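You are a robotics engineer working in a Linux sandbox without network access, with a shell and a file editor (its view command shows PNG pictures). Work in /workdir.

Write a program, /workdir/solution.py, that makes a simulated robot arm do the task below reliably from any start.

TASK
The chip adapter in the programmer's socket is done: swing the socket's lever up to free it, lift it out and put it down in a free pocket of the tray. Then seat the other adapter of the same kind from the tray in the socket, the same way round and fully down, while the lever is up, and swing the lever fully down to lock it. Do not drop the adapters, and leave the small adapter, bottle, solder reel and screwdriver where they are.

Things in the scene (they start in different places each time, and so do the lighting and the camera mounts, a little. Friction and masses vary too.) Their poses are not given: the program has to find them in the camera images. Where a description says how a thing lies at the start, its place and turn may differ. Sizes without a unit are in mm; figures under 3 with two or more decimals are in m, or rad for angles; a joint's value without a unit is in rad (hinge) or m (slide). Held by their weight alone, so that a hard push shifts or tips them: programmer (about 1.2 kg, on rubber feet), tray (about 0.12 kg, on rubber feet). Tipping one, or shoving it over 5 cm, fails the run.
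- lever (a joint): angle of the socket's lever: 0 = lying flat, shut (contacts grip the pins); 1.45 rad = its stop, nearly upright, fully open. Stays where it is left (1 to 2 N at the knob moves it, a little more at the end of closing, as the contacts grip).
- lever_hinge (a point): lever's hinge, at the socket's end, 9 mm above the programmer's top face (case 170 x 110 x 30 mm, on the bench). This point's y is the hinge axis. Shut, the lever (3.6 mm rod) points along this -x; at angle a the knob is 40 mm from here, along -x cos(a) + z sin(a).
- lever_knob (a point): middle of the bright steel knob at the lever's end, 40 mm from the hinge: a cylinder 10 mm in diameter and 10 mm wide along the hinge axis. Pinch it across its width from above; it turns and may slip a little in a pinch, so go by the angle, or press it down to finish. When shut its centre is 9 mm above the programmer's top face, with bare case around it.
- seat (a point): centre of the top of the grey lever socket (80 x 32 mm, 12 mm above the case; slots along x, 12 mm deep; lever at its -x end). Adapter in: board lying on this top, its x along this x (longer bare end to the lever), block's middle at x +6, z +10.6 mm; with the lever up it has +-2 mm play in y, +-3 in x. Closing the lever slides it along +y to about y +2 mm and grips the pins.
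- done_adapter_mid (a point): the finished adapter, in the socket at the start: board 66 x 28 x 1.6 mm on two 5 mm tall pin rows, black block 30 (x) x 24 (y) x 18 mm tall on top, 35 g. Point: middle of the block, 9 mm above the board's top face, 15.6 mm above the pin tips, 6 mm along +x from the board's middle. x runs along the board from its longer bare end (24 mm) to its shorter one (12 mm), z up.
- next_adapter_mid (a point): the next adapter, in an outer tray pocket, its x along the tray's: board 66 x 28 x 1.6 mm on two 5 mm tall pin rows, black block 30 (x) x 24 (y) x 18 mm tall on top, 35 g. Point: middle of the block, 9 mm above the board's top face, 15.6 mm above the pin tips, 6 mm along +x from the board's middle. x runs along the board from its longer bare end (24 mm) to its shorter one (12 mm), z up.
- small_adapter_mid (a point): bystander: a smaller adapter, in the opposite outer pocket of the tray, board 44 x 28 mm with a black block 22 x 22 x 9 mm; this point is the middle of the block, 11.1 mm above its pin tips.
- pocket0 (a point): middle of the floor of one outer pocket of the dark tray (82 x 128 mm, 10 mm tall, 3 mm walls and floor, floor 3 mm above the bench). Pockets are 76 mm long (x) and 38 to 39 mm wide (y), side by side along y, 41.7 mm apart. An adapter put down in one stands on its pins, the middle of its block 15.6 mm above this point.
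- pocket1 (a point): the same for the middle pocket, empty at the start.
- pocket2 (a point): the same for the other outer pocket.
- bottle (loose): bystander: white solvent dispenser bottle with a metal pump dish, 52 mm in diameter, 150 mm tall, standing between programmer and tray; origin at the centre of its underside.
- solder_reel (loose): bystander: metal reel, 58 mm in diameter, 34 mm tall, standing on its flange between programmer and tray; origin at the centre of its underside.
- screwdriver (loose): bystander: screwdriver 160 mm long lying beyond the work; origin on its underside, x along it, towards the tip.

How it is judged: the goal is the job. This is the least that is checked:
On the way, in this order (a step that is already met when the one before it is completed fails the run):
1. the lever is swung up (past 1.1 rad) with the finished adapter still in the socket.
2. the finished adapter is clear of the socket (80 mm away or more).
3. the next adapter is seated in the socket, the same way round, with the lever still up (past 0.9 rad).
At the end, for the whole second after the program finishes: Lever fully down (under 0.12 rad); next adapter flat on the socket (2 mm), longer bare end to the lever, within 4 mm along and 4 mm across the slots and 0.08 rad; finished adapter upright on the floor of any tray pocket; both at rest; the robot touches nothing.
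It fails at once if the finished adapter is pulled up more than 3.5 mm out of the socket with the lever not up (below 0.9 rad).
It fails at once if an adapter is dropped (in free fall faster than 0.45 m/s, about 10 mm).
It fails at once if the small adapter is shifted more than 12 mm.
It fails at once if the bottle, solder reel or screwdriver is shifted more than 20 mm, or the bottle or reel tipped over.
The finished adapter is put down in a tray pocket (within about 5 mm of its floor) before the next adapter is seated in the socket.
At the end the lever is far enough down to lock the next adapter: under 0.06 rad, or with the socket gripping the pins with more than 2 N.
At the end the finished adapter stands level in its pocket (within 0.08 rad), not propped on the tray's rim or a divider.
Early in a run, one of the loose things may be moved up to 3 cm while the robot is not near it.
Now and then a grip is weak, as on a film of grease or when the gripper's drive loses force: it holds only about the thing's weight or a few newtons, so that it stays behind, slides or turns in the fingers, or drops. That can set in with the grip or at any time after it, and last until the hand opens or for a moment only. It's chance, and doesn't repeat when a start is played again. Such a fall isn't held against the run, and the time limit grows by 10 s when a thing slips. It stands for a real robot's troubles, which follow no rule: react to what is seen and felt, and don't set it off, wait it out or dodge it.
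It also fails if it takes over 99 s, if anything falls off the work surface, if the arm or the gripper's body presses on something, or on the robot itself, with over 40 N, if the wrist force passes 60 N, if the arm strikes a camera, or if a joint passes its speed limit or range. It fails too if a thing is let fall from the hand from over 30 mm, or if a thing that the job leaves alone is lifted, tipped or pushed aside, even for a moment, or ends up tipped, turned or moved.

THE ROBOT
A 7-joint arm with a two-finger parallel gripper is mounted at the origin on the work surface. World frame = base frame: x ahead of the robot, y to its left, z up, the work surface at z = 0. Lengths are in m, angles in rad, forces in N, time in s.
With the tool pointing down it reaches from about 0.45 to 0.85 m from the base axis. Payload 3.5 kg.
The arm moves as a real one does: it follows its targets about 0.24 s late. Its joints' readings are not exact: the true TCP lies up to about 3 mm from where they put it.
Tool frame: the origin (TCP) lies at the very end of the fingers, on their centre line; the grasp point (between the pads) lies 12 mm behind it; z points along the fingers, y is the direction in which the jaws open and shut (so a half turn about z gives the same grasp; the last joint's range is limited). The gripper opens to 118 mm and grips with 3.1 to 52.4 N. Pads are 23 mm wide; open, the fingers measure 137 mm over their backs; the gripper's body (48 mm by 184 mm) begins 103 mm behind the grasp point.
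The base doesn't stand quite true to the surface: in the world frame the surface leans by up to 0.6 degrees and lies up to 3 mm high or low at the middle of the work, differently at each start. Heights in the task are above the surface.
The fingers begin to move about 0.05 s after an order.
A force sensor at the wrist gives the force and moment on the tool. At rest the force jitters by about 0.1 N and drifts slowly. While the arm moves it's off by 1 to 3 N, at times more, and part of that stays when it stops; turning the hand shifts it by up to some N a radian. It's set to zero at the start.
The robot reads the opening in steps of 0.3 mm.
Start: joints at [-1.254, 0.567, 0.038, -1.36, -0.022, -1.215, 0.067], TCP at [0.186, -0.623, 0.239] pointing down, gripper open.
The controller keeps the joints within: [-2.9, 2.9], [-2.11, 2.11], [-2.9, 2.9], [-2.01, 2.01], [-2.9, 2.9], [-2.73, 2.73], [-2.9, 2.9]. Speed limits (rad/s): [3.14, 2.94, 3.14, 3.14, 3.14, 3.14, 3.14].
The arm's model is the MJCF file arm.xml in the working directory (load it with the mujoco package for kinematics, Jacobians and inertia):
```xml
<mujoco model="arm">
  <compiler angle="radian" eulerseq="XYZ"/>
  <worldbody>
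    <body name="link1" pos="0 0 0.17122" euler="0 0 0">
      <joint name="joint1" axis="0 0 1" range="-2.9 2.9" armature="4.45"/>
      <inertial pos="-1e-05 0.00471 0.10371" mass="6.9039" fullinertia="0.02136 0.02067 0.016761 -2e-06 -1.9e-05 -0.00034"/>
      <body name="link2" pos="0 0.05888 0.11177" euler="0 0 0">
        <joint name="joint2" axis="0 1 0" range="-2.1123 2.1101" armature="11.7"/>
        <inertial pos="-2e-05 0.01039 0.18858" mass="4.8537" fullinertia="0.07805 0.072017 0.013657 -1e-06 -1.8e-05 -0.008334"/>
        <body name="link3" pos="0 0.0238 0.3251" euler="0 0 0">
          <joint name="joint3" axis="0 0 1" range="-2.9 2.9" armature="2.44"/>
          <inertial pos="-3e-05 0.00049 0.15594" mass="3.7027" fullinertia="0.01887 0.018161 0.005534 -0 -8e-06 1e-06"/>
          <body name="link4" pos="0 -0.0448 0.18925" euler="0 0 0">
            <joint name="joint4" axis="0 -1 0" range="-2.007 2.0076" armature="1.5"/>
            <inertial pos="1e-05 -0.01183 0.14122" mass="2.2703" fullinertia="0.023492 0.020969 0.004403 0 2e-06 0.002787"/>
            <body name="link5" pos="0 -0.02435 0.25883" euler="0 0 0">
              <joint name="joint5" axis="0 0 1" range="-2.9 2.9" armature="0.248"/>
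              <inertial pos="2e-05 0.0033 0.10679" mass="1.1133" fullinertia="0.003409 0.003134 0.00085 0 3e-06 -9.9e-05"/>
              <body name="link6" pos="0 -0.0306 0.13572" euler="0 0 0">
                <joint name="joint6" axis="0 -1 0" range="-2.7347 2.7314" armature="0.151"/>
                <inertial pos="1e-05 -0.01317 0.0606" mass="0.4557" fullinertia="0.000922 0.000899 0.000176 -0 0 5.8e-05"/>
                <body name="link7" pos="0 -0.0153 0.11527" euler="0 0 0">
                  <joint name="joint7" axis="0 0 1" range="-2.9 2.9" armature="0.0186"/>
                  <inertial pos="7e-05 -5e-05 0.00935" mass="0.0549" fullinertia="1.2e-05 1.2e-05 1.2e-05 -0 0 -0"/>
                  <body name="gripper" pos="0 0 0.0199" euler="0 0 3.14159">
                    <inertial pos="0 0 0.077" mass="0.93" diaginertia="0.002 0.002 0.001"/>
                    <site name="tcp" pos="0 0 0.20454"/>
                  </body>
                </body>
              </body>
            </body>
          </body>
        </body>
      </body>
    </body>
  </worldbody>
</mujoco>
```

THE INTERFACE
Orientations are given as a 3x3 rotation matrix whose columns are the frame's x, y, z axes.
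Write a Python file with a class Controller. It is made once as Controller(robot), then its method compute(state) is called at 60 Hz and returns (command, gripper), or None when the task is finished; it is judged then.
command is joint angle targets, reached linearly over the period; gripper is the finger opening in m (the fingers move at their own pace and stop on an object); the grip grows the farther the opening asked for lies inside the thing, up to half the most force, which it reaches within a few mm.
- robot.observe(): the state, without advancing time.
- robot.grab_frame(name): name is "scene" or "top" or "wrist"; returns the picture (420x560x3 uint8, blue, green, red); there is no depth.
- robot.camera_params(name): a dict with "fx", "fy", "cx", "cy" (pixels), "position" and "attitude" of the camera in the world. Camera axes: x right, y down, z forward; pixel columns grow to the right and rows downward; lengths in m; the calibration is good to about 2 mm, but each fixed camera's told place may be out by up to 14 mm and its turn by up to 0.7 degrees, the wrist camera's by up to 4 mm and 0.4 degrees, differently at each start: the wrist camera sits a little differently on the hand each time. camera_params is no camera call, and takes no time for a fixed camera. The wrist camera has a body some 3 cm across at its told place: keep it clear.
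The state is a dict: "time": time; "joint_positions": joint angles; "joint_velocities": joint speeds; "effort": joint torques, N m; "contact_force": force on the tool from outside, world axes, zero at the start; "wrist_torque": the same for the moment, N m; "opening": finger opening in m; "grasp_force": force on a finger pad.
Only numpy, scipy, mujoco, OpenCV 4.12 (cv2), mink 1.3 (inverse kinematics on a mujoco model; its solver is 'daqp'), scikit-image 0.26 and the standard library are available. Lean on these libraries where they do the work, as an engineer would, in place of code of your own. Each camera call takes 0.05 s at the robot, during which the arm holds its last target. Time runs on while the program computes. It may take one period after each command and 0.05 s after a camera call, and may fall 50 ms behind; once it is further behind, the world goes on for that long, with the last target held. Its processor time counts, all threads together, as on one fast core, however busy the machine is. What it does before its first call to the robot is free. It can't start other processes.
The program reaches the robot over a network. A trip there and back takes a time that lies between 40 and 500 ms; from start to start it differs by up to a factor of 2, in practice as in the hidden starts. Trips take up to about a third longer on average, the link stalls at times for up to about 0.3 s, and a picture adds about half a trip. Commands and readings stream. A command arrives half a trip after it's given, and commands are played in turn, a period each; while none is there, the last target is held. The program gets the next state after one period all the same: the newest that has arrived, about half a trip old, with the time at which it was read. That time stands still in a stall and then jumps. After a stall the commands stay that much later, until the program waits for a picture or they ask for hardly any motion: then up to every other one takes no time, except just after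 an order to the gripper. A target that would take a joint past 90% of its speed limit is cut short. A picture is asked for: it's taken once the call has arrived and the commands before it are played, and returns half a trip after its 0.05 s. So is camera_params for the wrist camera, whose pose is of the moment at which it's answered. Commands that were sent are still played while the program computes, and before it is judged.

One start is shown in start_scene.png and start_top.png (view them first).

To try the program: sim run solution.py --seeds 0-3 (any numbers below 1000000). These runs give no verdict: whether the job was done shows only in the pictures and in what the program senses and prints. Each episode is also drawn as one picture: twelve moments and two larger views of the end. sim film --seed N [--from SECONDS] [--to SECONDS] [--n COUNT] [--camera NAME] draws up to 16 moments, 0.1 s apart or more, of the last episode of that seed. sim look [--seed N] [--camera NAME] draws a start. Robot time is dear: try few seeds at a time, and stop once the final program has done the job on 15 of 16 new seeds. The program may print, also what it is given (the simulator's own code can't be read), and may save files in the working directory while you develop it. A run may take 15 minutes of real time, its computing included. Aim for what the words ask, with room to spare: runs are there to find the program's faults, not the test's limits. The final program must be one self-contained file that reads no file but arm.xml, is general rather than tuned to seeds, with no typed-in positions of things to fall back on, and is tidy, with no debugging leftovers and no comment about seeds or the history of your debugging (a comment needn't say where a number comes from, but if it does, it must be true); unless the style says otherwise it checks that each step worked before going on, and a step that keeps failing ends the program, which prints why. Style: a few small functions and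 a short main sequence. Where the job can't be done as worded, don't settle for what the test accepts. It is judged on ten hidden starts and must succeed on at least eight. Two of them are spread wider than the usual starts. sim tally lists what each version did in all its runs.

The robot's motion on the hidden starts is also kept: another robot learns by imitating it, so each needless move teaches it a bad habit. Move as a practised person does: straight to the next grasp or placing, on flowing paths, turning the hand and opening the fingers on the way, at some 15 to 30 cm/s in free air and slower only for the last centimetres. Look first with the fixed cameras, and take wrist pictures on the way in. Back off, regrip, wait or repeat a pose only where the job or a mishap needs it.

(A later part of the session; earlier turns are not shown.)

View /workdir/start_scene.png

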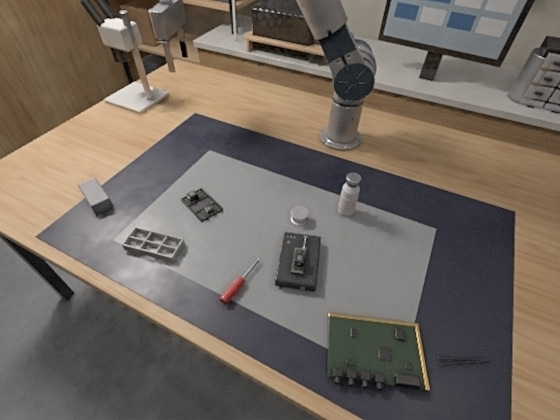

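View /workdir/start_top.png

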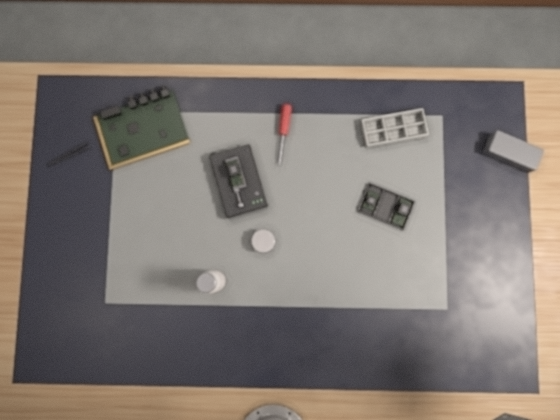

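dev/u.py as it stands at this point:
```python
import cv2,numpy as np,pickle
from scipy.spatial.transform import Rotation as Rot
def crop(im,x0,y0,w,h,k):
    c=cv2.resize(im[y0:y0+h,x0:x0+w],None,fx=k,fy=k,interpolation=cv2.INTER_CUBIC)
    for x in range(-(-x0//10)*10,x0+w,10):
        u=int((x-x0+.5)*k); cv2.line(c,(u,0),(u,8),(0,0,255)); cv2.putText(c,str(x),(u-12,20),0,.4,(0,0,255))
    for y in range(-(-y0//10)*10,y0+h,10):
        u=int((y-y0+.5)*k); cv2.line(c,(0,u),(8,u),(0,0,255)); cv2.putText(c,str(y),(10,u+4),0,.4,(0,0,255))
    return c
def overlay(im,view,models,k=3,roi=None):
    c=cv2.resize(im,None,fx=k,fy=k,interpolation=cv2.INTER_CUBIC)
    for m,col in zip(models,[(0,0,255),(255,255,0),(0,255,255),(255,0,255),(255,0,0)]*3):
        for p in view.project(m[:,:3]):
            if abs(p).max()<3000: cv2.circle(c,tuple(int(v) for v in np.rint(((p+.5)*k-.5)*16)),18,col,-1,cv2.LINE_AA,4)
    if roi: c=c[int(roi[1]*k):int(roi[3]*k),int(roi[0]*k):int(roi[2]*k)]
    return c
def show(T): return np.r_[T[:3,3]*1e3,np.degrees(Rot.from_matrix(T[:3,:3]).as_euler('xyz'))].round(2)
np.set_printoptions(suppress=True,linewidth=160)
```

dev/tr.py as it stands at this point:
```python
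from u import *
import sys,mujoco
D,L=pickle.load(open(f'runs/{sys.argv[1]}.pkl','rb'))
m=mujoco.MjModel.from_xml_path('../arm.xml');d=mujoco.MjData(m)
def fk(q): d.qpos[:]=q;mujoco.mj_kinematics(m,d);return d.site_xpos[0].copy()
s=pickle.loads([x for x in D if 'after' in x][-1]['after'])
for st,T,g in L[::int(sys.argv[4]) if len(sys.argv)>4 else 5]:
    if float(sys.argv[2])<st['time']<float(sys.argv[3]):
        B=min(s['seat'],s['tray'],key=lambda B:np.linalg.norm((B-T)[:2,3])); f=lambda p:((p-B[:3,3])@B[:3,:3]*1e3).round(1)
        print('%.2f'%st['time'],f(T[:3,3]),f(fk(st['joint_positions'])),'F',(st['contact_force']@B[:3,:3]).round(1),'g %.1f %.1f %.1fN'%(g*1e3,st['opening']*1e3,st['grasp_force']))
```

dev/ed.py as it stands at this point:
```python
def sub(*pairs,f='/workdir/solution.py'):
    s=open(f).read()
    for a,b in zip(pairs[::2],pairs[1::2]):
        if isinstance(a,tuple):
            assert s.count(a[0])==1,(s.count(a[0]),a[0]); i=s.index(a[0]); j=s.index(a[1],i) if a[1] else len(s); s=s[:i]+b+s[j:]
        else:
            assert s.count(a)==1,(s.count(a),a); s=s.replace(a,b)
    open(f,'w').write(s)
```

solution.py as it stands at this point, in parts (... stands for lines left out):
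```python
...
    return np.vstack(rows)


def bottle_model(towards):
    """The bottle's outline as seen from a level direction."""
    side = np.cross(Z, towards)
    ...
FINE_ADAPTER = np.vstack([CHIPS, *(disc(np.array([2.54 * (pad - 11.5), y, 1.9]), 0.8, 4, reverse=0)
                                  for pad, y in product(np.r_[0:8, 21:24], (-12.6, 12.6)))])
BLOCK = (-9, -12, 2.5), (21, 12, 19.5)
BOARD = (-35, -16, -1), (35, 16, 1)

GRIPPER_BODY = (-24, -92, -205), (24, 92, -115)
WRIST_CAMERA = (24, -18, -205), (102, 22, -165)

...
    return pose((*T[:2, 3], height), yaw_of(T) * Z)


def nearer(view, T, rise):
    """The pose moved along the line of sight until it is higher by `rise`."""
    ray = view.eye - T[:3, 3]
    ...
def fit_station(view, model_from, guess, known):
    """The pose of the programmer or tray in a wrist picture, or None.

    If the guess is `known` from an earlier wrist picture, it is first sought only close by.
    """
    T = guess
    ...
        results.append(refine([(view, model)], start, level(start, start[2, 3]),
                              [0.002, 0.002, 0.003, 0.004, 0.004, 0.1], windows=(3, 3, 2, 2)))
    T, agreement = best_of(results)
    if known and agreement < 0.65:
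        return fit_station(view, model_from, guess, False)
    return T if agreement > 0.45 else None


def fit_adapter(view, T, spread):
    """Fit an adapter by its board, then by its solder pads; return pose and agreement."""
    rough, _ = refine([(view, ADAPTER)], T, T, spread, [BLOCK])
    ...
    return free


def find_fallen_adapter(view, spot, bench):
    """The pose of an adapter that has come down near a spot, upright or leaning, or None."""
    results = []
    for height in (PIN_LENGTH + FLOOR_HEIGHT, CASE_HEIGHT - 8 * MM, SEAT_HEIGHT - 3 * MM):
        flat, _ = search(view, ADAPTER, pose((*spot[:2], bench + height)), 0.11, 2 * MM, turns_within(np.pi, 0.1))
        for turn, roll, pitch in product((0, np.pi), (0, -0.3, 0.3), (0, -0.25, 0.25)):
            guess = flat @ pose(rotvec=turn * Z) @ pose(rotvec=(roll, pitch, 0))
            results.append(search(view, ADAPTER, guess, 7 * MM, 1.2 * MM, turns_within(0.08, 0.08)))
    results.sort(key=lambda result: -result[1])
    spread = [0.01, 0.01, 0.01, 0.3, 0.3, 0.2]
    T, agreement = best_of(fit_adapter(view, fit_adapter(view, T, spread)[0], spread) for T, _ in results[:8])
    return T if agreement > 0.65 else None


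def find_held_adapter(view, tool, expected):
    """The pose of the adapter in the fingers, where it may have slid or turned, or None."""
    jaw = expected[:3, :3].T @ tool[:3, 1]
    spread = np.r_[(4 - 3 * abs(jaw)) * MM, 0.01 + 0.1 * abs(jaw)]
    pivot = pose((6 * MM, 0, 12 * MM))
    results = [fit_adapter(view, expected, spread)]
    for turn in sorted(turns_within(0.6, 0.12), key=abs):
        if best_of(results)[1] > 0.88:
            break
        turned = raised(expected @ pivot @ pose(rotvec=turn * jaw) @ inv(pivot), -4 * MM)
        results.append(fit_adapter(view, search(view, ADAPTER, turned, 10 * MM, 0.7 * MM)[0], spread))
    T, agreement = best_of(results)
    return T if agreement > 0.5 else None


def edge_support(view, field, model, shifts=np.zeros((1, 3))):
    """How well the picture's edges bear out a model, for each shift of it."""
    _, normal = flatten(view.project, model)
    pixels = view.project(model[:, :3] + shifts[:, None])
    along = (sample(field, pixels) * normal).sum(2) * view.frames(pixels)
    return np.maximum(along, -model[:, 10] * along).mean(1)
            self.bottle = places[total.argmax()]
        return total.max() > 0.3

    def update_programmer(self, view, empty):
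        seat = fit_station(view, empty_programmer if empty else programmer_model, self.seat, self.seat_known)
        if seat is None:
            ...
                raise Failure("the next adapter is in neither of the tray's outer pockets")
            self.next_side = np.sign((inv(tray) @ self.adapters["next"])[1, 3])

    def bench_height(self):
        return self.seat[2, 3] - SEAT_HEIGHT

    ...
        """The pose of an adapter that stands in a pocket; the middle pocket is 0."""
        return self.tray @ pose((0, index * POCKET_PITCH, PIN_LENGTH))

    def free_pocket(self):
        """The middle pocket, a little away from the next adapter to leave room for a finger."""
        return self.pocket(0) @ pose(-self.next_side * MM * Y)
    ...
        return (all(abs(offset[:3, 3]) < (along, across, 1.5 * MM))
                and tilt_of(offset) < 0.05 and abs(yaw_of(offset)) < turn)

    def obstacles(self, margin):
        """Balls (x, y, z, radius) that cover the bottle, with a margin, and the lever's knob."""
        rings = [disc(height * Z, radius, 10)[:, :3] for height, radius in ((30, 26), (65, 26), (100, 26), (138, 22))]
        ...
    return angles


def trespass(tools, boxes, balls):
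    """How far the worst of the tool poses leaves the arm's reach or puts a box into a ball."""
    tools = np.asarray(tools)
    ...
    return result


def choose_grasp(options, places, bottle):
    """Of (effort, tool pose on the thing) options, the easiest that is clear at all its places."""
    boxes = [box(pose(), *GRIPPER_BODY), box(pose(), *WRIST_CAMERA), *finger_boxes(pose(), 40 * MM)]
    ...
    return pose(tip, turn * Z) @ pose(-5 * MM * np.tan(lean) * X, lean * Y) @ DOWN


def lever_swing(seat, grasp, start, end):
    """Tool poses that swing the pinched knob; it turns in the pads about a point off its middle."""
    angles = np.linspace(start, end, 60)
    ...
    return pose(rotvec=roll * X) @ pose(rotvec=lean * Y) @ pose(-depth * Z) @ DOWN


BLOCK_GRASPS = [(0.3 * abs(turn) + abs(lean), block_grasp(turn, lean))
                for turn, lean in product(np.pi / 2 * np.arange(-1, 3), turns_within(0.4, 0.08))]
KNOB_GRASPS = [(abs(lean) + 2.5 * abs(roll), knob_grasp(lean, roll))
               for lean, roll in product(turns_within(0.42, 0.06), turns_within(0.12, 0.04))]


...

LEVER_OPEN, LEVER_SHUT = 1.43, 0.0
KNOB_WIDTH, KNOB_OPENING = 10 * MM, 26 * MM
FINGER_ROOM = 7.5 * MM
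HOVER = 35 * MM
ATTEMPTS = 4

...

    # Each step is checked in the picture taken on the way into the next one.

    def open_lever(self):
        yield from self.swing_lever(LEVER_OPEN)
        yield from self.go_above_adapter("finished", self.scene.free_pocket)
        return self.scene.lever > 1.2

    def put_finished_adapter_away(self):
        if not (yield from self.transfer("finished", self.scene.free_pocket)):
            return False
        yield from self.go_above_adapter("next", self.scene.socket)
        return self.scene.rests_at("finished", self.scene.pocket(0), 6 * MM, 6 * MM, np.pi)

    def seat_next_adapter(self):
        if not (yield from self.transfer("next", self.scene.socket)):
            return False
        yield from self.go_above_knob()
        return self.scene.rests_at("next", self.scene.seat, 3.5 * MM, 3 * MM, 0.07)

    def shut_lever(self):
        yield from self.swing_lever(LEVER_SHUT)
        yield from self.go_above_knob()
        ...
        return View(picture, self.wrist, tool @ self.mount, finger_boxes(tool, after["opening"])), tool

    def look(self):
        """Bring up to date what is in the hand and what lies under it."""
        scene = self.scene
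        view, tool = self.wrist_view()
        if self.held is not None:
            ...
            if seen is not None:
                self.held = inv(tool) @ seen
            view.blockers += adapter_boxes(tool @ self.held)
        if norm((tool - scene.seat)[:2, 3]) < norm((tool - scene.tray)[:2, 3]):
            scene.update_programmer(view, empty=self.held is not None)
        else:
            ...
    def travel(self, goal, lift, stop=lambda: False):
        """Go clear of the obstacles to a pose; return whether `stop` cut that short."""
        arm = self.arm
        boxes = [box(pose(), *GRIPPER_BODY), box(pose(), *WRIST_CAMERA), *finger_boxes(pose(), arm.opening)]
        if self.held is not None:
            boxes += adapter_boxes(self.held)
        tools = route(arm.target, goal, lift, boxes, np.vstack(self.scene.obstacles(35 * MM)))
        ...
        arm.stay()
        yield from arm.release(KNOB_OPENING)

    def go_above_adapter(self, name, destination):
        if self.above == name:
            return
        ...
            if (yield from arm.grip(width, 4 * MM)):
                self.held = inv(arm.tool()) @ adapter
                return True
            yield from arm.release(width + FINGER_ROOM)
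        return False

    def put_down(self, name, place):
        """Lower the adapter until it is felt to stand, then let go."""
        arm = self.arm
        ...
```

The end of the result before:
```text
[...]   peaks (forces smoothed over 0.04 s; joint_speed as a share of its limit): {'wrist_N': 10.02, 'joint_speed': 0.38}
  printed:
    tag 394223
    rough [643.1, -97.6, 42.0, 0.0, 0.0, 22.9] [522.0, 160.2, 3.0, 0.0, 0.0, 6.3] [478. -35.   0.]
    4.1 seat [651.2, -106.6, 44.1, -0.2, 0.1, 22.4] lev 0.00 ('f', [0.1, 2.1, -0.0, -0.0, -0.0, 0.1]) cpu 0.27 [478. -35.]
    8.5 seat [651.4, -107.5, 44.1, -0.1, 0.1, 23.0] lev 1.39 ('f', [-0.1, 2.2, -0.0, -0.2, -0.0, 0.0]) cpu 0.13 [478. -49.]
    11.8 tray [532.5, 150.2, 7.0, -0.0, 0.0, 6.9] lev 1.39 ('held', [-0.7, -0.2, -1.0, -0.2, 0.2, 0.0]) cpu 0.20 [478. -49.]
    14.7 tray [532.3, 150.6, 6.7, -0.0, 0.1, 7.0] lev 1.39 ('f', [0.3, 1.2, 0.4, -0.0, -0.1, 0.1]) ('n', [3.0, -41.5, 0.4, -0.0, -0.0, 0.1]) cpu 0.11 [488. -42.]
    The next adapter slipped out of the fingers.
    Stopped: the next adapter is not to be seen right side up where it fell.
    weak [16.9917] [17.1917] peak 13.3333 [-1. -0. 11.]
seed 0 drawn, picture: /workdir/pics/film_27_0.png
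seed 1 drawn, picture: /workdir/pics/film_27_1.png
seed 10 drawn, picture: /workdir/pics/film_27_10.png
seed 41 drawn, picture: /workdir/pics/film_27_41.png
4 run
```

```bash
cd /workdir/dev; mkdir -p keep; cp runs/{447504,394223,425217,407651}.pkl keep/; python - <<'E'
from u import *
out=[]
for tag in('447504','394223','425217'):
  D,L=pickle.load(open(f'runs/{tag}.pkl','rb'))
  out+=[cv2.resize(d['im'],None,fx=1.6,fy=1.6,interpolation=2) for d in D if d['n']=='wrist' and 'after' not in d]
cv2.imwrite('m.png',np.vstack([np.hstack(out[:2]),np.hstack(out[2:4])]))
E
python tr.py 394223 16.8 18 6
```

View /workdir/dev/m.png

View /workdir/pics/film_27_10.png

```text
16.88 [ 1.8 55.9 44.8] [ -1.1 122.8  50.1] F [-0.4 -0.9 -0.7] g 20.0 23.9 26.2N
16.98 [ 3.5 31.6 43.4] [ 0.9 94.9 50.7] F [-0.4 -0.2 -0.6] g 20.0 23.9 26.2N
17.07 [ 4.7 14.3 42. ] [ 3.  67.  50.3] F [-0.3 -0.9  0.4] g 20.0 25.4 0.0N
17.18 [ 5.5  3.9 40.9] [ 4.6 41.4 49. ] F [-1.5 -1.2 -0.4] g 20.0 25.1 0.0N
17.27 [ 5.7  0.4 40.6] [ 5.7 21.5 47.4] F [-0.3 -0.8  0.6] g 20.0 20.8 0.0N
17.38 [ 5.7  0.4 40.6] [ 6.2  8.6 45.2] F [-0.6 -1.4 -0. ] g 20.0 19.9 0.0N
17.48 [ 5.7  0.4 40.6] [ 6.2  3.  42.9] F [-0.4 -0.8 -0.1] g 20.0 19.9 0.0N
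17.57 [ 5.7  0.4 40.6] [ 6.3  1.8 41.8] F [-0.2 -0.4 -0.2] g 20.0 19.9 0.0N
17.68 [ 5.7  0.4 40.6] [ 6.5  1.6 41.6] F [-0.1 -0.2 -0.1] g 20.0 19.9 0.0N
17.77 [ 5.7  0.4 40.6] [ 6.5  1.6 41.3] F [-0.   0.   0.2] g 20.0 19.9 0.0N
17.88 [ 5.7  0.4 43.9] [ 6.4  1.3 41. ] F [-0.1 -0.2  0. ] g 80.0 19.9 0.0N
17.96 [ 5.7  0.4 50. ] [ 6.4  1.4 40.9] F [-0.1 -0.3  0.4] g 80.0 23.7 0.0N
```

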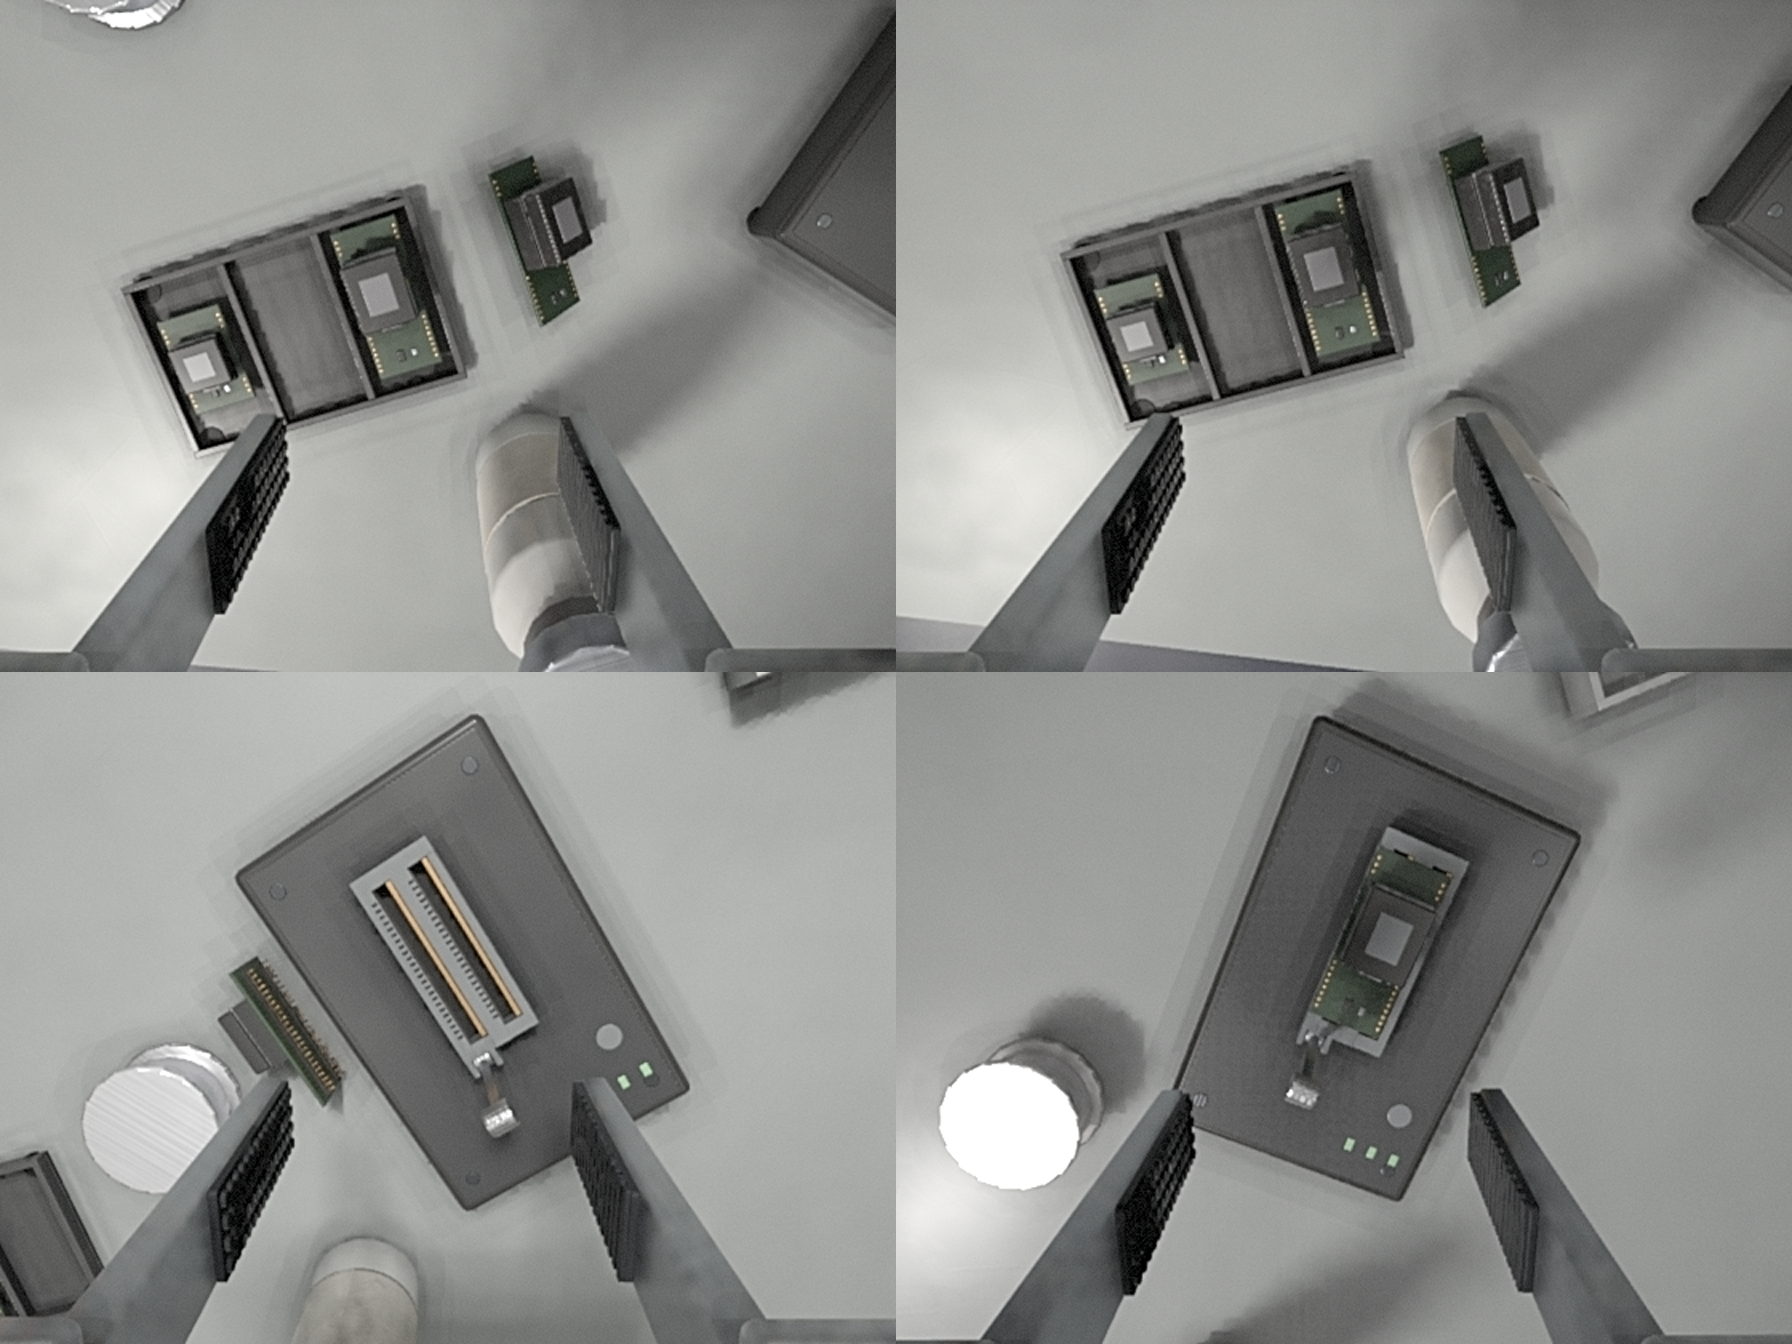

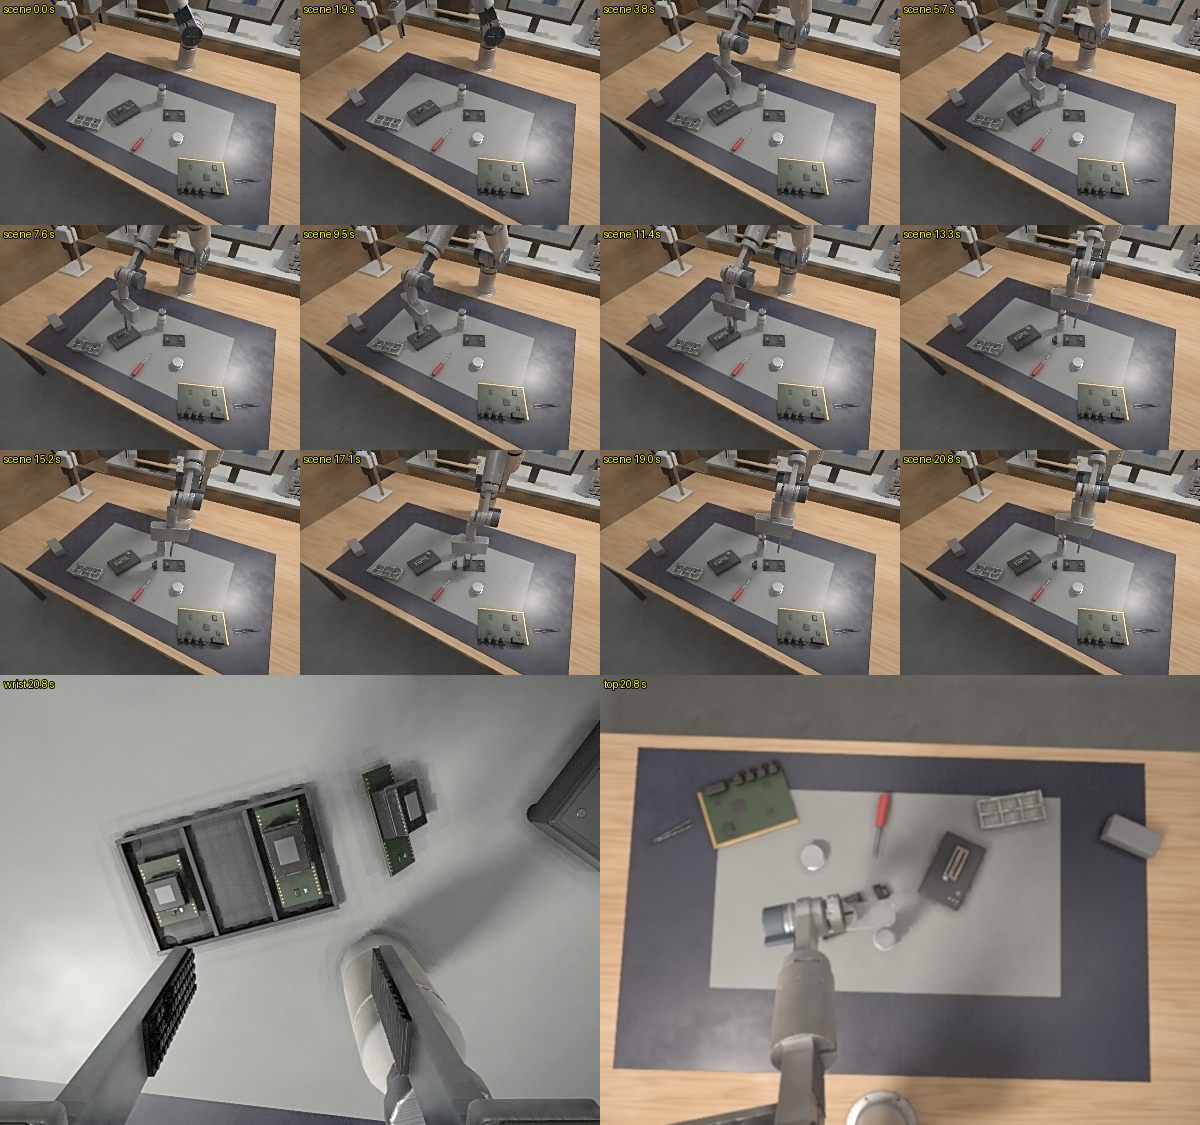

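```bash
cd /workdir/dev; python - <<'E'
from ed import sub
sub('def bottle_model','''def silhouette(low, high, eye, inside, **style):
    """The outline of a box as seen from the eye."""
    rows, bounds, axes = [], {-1: np.array(low, float), 1: np.array(high, float)}, np.eye(3)
    for (i, j, k), p, q in product(((0, 1, 2), (1, 2, 0), (2, 0, 1)), (-1, 1), (-1, 1)):
        if (p * (eye[j] / MM - bounds[p][j]) > 0) != (q * (eye[k] / MM - bounds[q][k]) > 0):
            corner = bounds[p] * axes[j] + bounds[q] * axes[k]
            out = p * axes[j] + q * axes[k]
            rows.append(edge(corner + low * axes[i], corner + high * axes[i], -inside * out, **style))
    return np.vstack(rows)


def lying_adapter(eye):
    """The outlines of an adapter's board and block, for when its top is out of sight."""
    block = silhouette(*BLOCK, eye, -1, reverse=0, step=2)
    return np.vstack([silhouette((-33, -14, 0), (33, 14, 1.6), eye, 1, channel=GREEN, reverse=0),
                      block[block[:, 2] > 4 * MM]])


def bottle_model''',
('def find_fallen_adapter','def find_held_adapter'),'''def find_fallen_adapter(view, spot, bench):
    """The pose of an adapter that has come down near a spot, upright, leaning or on its side, or None."""
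    def scan(model, height, roll):
        rolled = pose(rotvec=roll * X)
        T, score = search(view, placed(rolled, model), pose((*spot[:2], bench + height)), 0.11, 1.7 * MM,
                          turns_within(np.pi, 0.1))
        return T @ rolled, score

    results, spread = [], [0.01, 0.01, 0.01, 0.3, 0.3, 0.2]
    for roll, height in product((0, -LEANING, LEANING), (9 * MM, SEAT_HEIGHT - 3 * MM)):
        rough, _ = scan(ADAPTER[::2], height, roll)
        guesses = [rough @ pose(rotvec=(*tilt, 0)) @ pose(rotvec=turn * Z)
                   for turn, *tilt in product((0, np.pi), (0, -0.25, 0.25), (0, -0.2, 0.2))]
        nearby = [search(view, ADAPTER, guess, 7 * MM, MM) for guess in guesses if shows_top(view, guess)]
        for T, _ in sorted(nearby, key=lambda result: -result[1])[:3]:
            results.append(fit_adapter(view, fit_adapter(view, T, spread)[0], spread))
        if results and best_of(results)[1] > 0.8:
            break
    if results and best_of(results)[1] > 0.68:
        return best_of(results)[0]

    results = []
    for side, floor in product((-1, 1), (0, CASE_HEIGHT)):
        T, _ = scan(lying_adapter(0.3 * side * Y), floor + 14 * MM, side * ON_ITS_SIDE)
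        for _ in range(2):
            T, agreement = refine([(view, lying_adapter(apply(inv(T), view.eye)))], T, T,
                                  [0.01, 0.0005, 0.01, 0.01, 0.2, 0.01], [BLOCK])
        results.append((T, agreement))
    T, agreement = best_of(results)
    return T if agreement > 0.5 else None


''',
'def nearer','''def shows_top(view, T):
    ray = view.eye - T[:3, 3]
    return ray @ T[:3, 2] > 0.3 * norm(ray)


def nearer''',
'BOARD = (-35, -16, -1), (35, 16, 1)\n','BOARD = (-35, -16, -1), (35, 16, 1)\nLEANING, ON_ITS_SIDE = 0.72, 1.68  # rolls at which an adapter rests on its board\'s edge and its pins or block\n',
('    def update_programmer','    def bench_height'),'''    def update(self, view, spot, carrying):
        """Take in a wrist picture of the things around a spot."""
        def near(T):
            return T is not None and norm(T[:2, 3] - spot[:2]) < 0.12

        if near(self.seat):
            self.update_programmer(view, empty_programmer if carrying else programmer_model)
        elif near(self.tray) and (carrying or self.tray_known):
            self.update_tray(view)
        self.sighted = set()
        for name, T in self.adapters.items():
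            if not carrying and near(T) and shows_top(view, T) and (seen := find_adapter(view, [T])) is not None:
                self.adapters[name] = seen
                self.sighted.add(name)

    def update_programmer(self, view, model_from):
        seat = fit_station(view, model_from, self.seat, self.seat_known)
        if seat is None:
            raise Failure("the programmer is not in the wrist picture")
        if not self.seat_known:
            self.tray = pose(seat[:3, 3] - self.seat[:3, 3]) @ self.tray
            self.bottle = self.bottle + (seat[:3, 3] - self.seat[:3, 3]) * (1, 1, 0)
            self.adapters["finished"] = seat @ pose(2 * MM * Y)
        self.seat, self.seat_known = seat, True
        if self.lever_bounds:
            self.lever, self.lever_bounds = lever_angle(view, seat, *self.lever_bounds), None

    def update_tray(self, view):
        tray = fit_station(view, tray_model, self.tray, self.tray_known)
        if tray is None:
            raise Failure("the tray is not in the wrist picture")
        self.tray, self.tray_known = tray, True
        if self.adapters["next"] is None:
            guesses = [self.pocket(side) @ pose(rotvec=turn * Z) for side, turn in product((-1, 1), (0, np.pi))]
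            self.adapters["next"] = find_adapter(view, guesses)
            if self.adapters["next"] is None:
                raise Failure("the next adapter is in neither of the tray's outer pockets")
            self.next_side = np.sign((inv(tray) @ self.adapters["next"])[1, 3])

    def other_adapters(self, name):
        """Boxes around the adapters in the tray that are not the named one."""
        pockets = (-1, 1) if name == "finished" else (0, -self.next_side)
        return [part for pocket in pockets for part in adapter_boxes(self.pocket(pocket))]

''',
('    def free_pocket','    def obstacles'),'''    def destination(self, name):
        """The socket, or the middle pocket, a little off centre to leave room beside the next adapter."""
        return self.seat if name == "next" else self.pocket(0) @ pose(-self.next_side * MM * Y)

    def in_place(self, name):
        """Whether the last picture showed the adapter level and fully down at its destination."""
        if name not in self.sighted:
            return False
        offset = inv(self.destination(name)) @ self.adapters[name]
        room, turn = ((3.5, 3, 2), 0.07) if name == "next" else ((7, 7, 2), 0.2)
        return all(abs(offset[:3, 3]) / MM < room) and tilt_of(offset) < 0.05 and abs(yaw_of(offset)) < turn

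''',
('    if known and agreement','def fit_adapter'),'''    if agreement > (0.6 if known else 0.45):
        return T
    return guess if known else None


''',
'it is first sought only close by.','it is only touched up, or else kept.',
('    def open_lever','    def shut_lever'),'''    def open_lever(self):
        yield from self.swing_lever(LEVER_OPEN)
        yield from self.go_above_adapter("finished")
        return self.scene.lever > 1.2

    def put_finished_adapter_away(self):
        if not (yield from self.transfer("finished")):
            return False
        yield from self.go_above_adapter("next")
        return self.scene.in_place("finished")

    def seat_next_adapter(self):
        if not (yield from self.transfer("next")):
            return False
        yield from self.go_above_knob()
        return self.scene.in_place("next")

''',
'''lies under it."""
        scene = self.scene
''','''lies under it."""
''',
('        if norm((tool - scene.seat)','    # Moving'),'''        self.scene.update(view, tool[:3, 3], carrying=self.held is not None)

''',
('    def go_above_adapter','    def pick'),'''    def go_above_adapter(self, name):
        if self.above == name:
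            return
        scene = self.scene
        self.check_bottle()
        adapter = scene.adapters[name]
        self.grasp = choose_grasp(BLOCK_GRASPS, [adapter, scene.destination(name)], np.vstack(scene.obstacles(15 * MM)))
        self.arm.opening = block_opening(self.grasp)
        yield from self.travel(raised(adapter @ self.grasp, HOVER), 12 * MM)
        self.look()
        self.above = name

    def transfer(self, name):
        """Pick an adapter up and put it down; return whether it stayed in the hand until then."""
        scene = self.scene
        yield from self.go_above_adapter(name)
        if name in scene.sighted or tilt_of(scene.adapters[name]) > 0.5:
            if not (yield from self.pick(name)):
                return False
            if not (yield from self.travel(raised(scene.destination(name) @ inv(self.held), HOVER), HOVER, self.arm.empty)):
                self.look()
            if not self.arm.empty() and (yield from self.put_down(name)):
                return True
        yield from self.look_for_lost(name)
        return False

''',
'yield from arm.release(width + FINGER_ROOM)','yield from arm.release(block_opening(self.grasp))',
'FINGER_ROOM = 7.5 * MM\n','',
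'class Controller','''def block_opening(grasp):
    """Beside a block there is little room for the fingers, over the board's bare ends more."""
    return abs(grasp[:2, 1]) @ (42 * MM, 31.5 * MM)


class Controller''',
('    def put_down',None),'''    def put_down(self, name):
        """Lower the adapter until it is felt to stand and let go; return False if it slipped out before."""
        arm, place = self.arm, self.scene.destination(name)
        goal = place @ inv(self.held)
        if norm((goal - arm.target)[:2, 3]) > 4 * MM or tilt_of(inv(arm.target) @ goal) > 0.03:
            yield from arm.follow(self.descent(raised(goal, 14 * MM), SPEED))
            yield from arm.settle(4 * MM)
        close, standing = raised(goal, MM), arm.pushed_up(3)
        way_down = [*self.descent(close, 0.02), *creep(close, 12 * MM, 5 * MM)]
        yield from arm.follow(way_down, lambda: standing() or arm.empty())
        arm.stay()
        if arm.empty():
            return False
        self.scene.adapters[name], self.held = place, None
        yield from arm.release(block_opening(self.grasp))
        return True

    def look_for_lost(self, name):
        """Find an adapter that has slipped out of the fingers or is not where it was left."""
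        arm, scene = self.arm, self.scene
        print(f"Looking for the {name} adapter.")
        spot = arm.tool()[:3, 3]
        self.held = self.above = None
        overhead = pose((*spot[:2], 0.11), np.arctan2(spot[1], spot[0]) * Z) @ pose(-0.04 * X)
        if norm(overhead[:2, 3] - scene.bottle[:2]) < 0.1:
            overhead = raised(overhead, 0.07)
        yield from self.travel(overhead @ choose_grasp(KNOB_GRASPS, [overhead], scene.obstacles(0)[0]), 20 * MM)
        yield from arm.release(0.08)
        view, _ = self.wrist_view()
        view.blockers += scene.other_adapters(name)
        found = find_fallen_adapter(view, spot, scene.bench_height())
        if found is None:
            raise Failure(f"the {name} adapter is not to be seen upright or on its side where it was lost")
        scene.adapters[name] = found
''',
('def choose_grasp','def lever_swing'),'''def choose_grasp(options, places, balls):
    """Of (effort, tool pose on the thing) options, the easiest that is clear at all the thing's places."""
    def cost(option):
        tools = [place @ option[1] for place in places]
        return option[0] + max(tilt_of(tool @ DOWN) for tool in tools) + 300 * trespass(tools, hand_boxes(40 * MM), balls)

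    return min(options, key=cost)[1]


def block_grasp(turn, lean):
    tip = (6 * MM, 0, (5.3 + 11.5 * abs(np.sin(lean))) * MM)
    return pose(tip, turn * Z) @ pose(-7 * MM * np.sin(lean) * X, lean * Y) @ DOWN


''',
'def trespass','''def hand_boxes(opening):
    tool = np.eye(4)
    return [box(tool, *GRIPPER_BODY), box(tool, *WRIST_CAMERA), *finger_boxes(tool, opening)]


def trespass''',
'''        boxes = [box(pose(), *GRIPPER_BODY), box(pose(), *WRIST_CAMERA), *finger_boxes(pose(), arm.opening)]
''','''        boxes = hand_boxes(arm.opening)
''',
('BLOCK_GRASPS = ','               for lean, roll'),'''BLOCK_GRASPS = [(0.3 * abs(turn), block_grasp(turn, lean))
                for turn, lean in product(np.pi / 2 * np.arange(-1, 3), 0.08 * np.arange(-12, 6))
                if lean > -0.41 or abs(turn) == np.pi / 2]
KNOB_GRASPS = [(2.5 * abs(roll), knob_grasp(lean, roll))
''')
E
cat > rf.py <<'E'
from u import *
import sys,glob,time; sys.path.insert(0,'..'); from solution import *
import solution as S
Q=[];bo=S.best_of
def b2(r): r=list(r);Q.append([round(float(x[1]),2) for x in r]);return bo(r)
S.best_of=b2
out=[]
for f in sorted(glob.glob('keep/*.pkl')):
  D,L=pickle.load(open(f,'rb'))
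  for d in D:
    if d['n']!='wrist' or 'after' in d: continue
    s=Scene.__new__(Scene); s.__dict__=pickle.loads(d['scene']); T=d['T']; name='next' if s.adapters['next'] is not None and norm((s.adapters['finished']-s.pocket(0))[:2,3])<.01 else 'finished'
    v=View(d['im'],d['c'],T@d['M'],finger_boxes(T,d['st']['opening'])+s.other_adapters(name)); t=time.time()
    A=find_fallen_adapter(v,T[:3,3]+.04*T[:3,0],s.bench_height()); print(f,name,None if A is None else show(A),round(time.time()-t,1),Q[-2:])
    out.append(overlay(d['im'],v,[] if A is None else [placed(A,ADAPTER if tilt_of(A)<1.2 else lying_adapter(apply(inv(A),v.eye)))],2,(100,60,400,320)))
    if A is not None:
      g=choose_grasp(BLOCK_GRASPS,[A,s.destination(name)],np.vstack(s.obstacles(.015))); print('   ',*[np.degrees(hand_angles(B@g)).round() for B in(pose(),A,s.destination(name))],trespass([A@g,s.destination(name)@g],hand_boxes(.04),np.vstack(s.obstacles(.015))))
out+=[out[0]*0]*(-len(out)%3)
cv2.imwrite('m.png',np.vstack([np.hstack(out[i:i+3]) for i in range(0,len(out),3)]))
E
OMP_NUM_THREADS=1 python rf.py
```

View /workdir/dev/m.png

```text
keep/394223.pkl next None 1.5 [[0.43, 0.45, 0.54, 0.46, 0.46, 0.48, 0.53, 0.47, 0.53, 0.57, 0.65, 0.39, 0.53, 0.41, 0.53, 0.41, 0.53, 0.56], [0.41, 0.48, 0.38, 0.4]]
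keep/407651.pkl next [ 620.29 -210.32    6.29   -0.03    0.56   -5.96] 0.2 [[0.96, 0.78, 0.8], [0.96, 0.78, 0.8]]
    [0. 0. 0.] [-6.  1. -0.] [31.  0.  0.] 0
keep/425217.pkl finished [ 662.21 -135.67   41.15    0.71    0.64  -33.29] 0.2 [[0.98, 0.64, 0.51], [0.98, 0.64, 0.51]]
    [0. 0. 0.] [-33.   1.   1.] [14.  0.  0.] 0
keep/447504.pkl finished [552.07  18.1    9.71  43.16   0.01  26.74] 1.1 [[0.37, 0.38, 0.43, 0.17, 0.15, 0.17, 0.47, 0.4, 0.41, 0.38, 0.37, 0.41, 0.89, 0.89, 0.89], [0.37, 0.38, 0.43, 0.17, 0.15, 0.17, 0.47, 0.4, 0.41, 0.38, 0.37, 0.41, 0.89, 0.89, 0.89]]
    [0. 5. 0.] [30.  3. 43.] [23.  5.  0.] 0
keep/447504.pkl finished [552.36  17.54  10.49  41.64  -0.14  26.47] 1.0 [[0.5, 0.48, 0.42, 0.31, 0.29, 0.26, 0.45, 0.38, 0.37, 0.37, 0.32, 0.44, 0.83, 0.83, 0.48], [0.5, 0.48, 0.42, 0.31, 0.29, 0.26, 0.45, 0.38, 0.37, 0.37, 0.32, 0.44, 0.83, 0.83, 0.48]]
    [0. 5. 0.] [30.  3. 42.] [24.  5.  0.] 0
```

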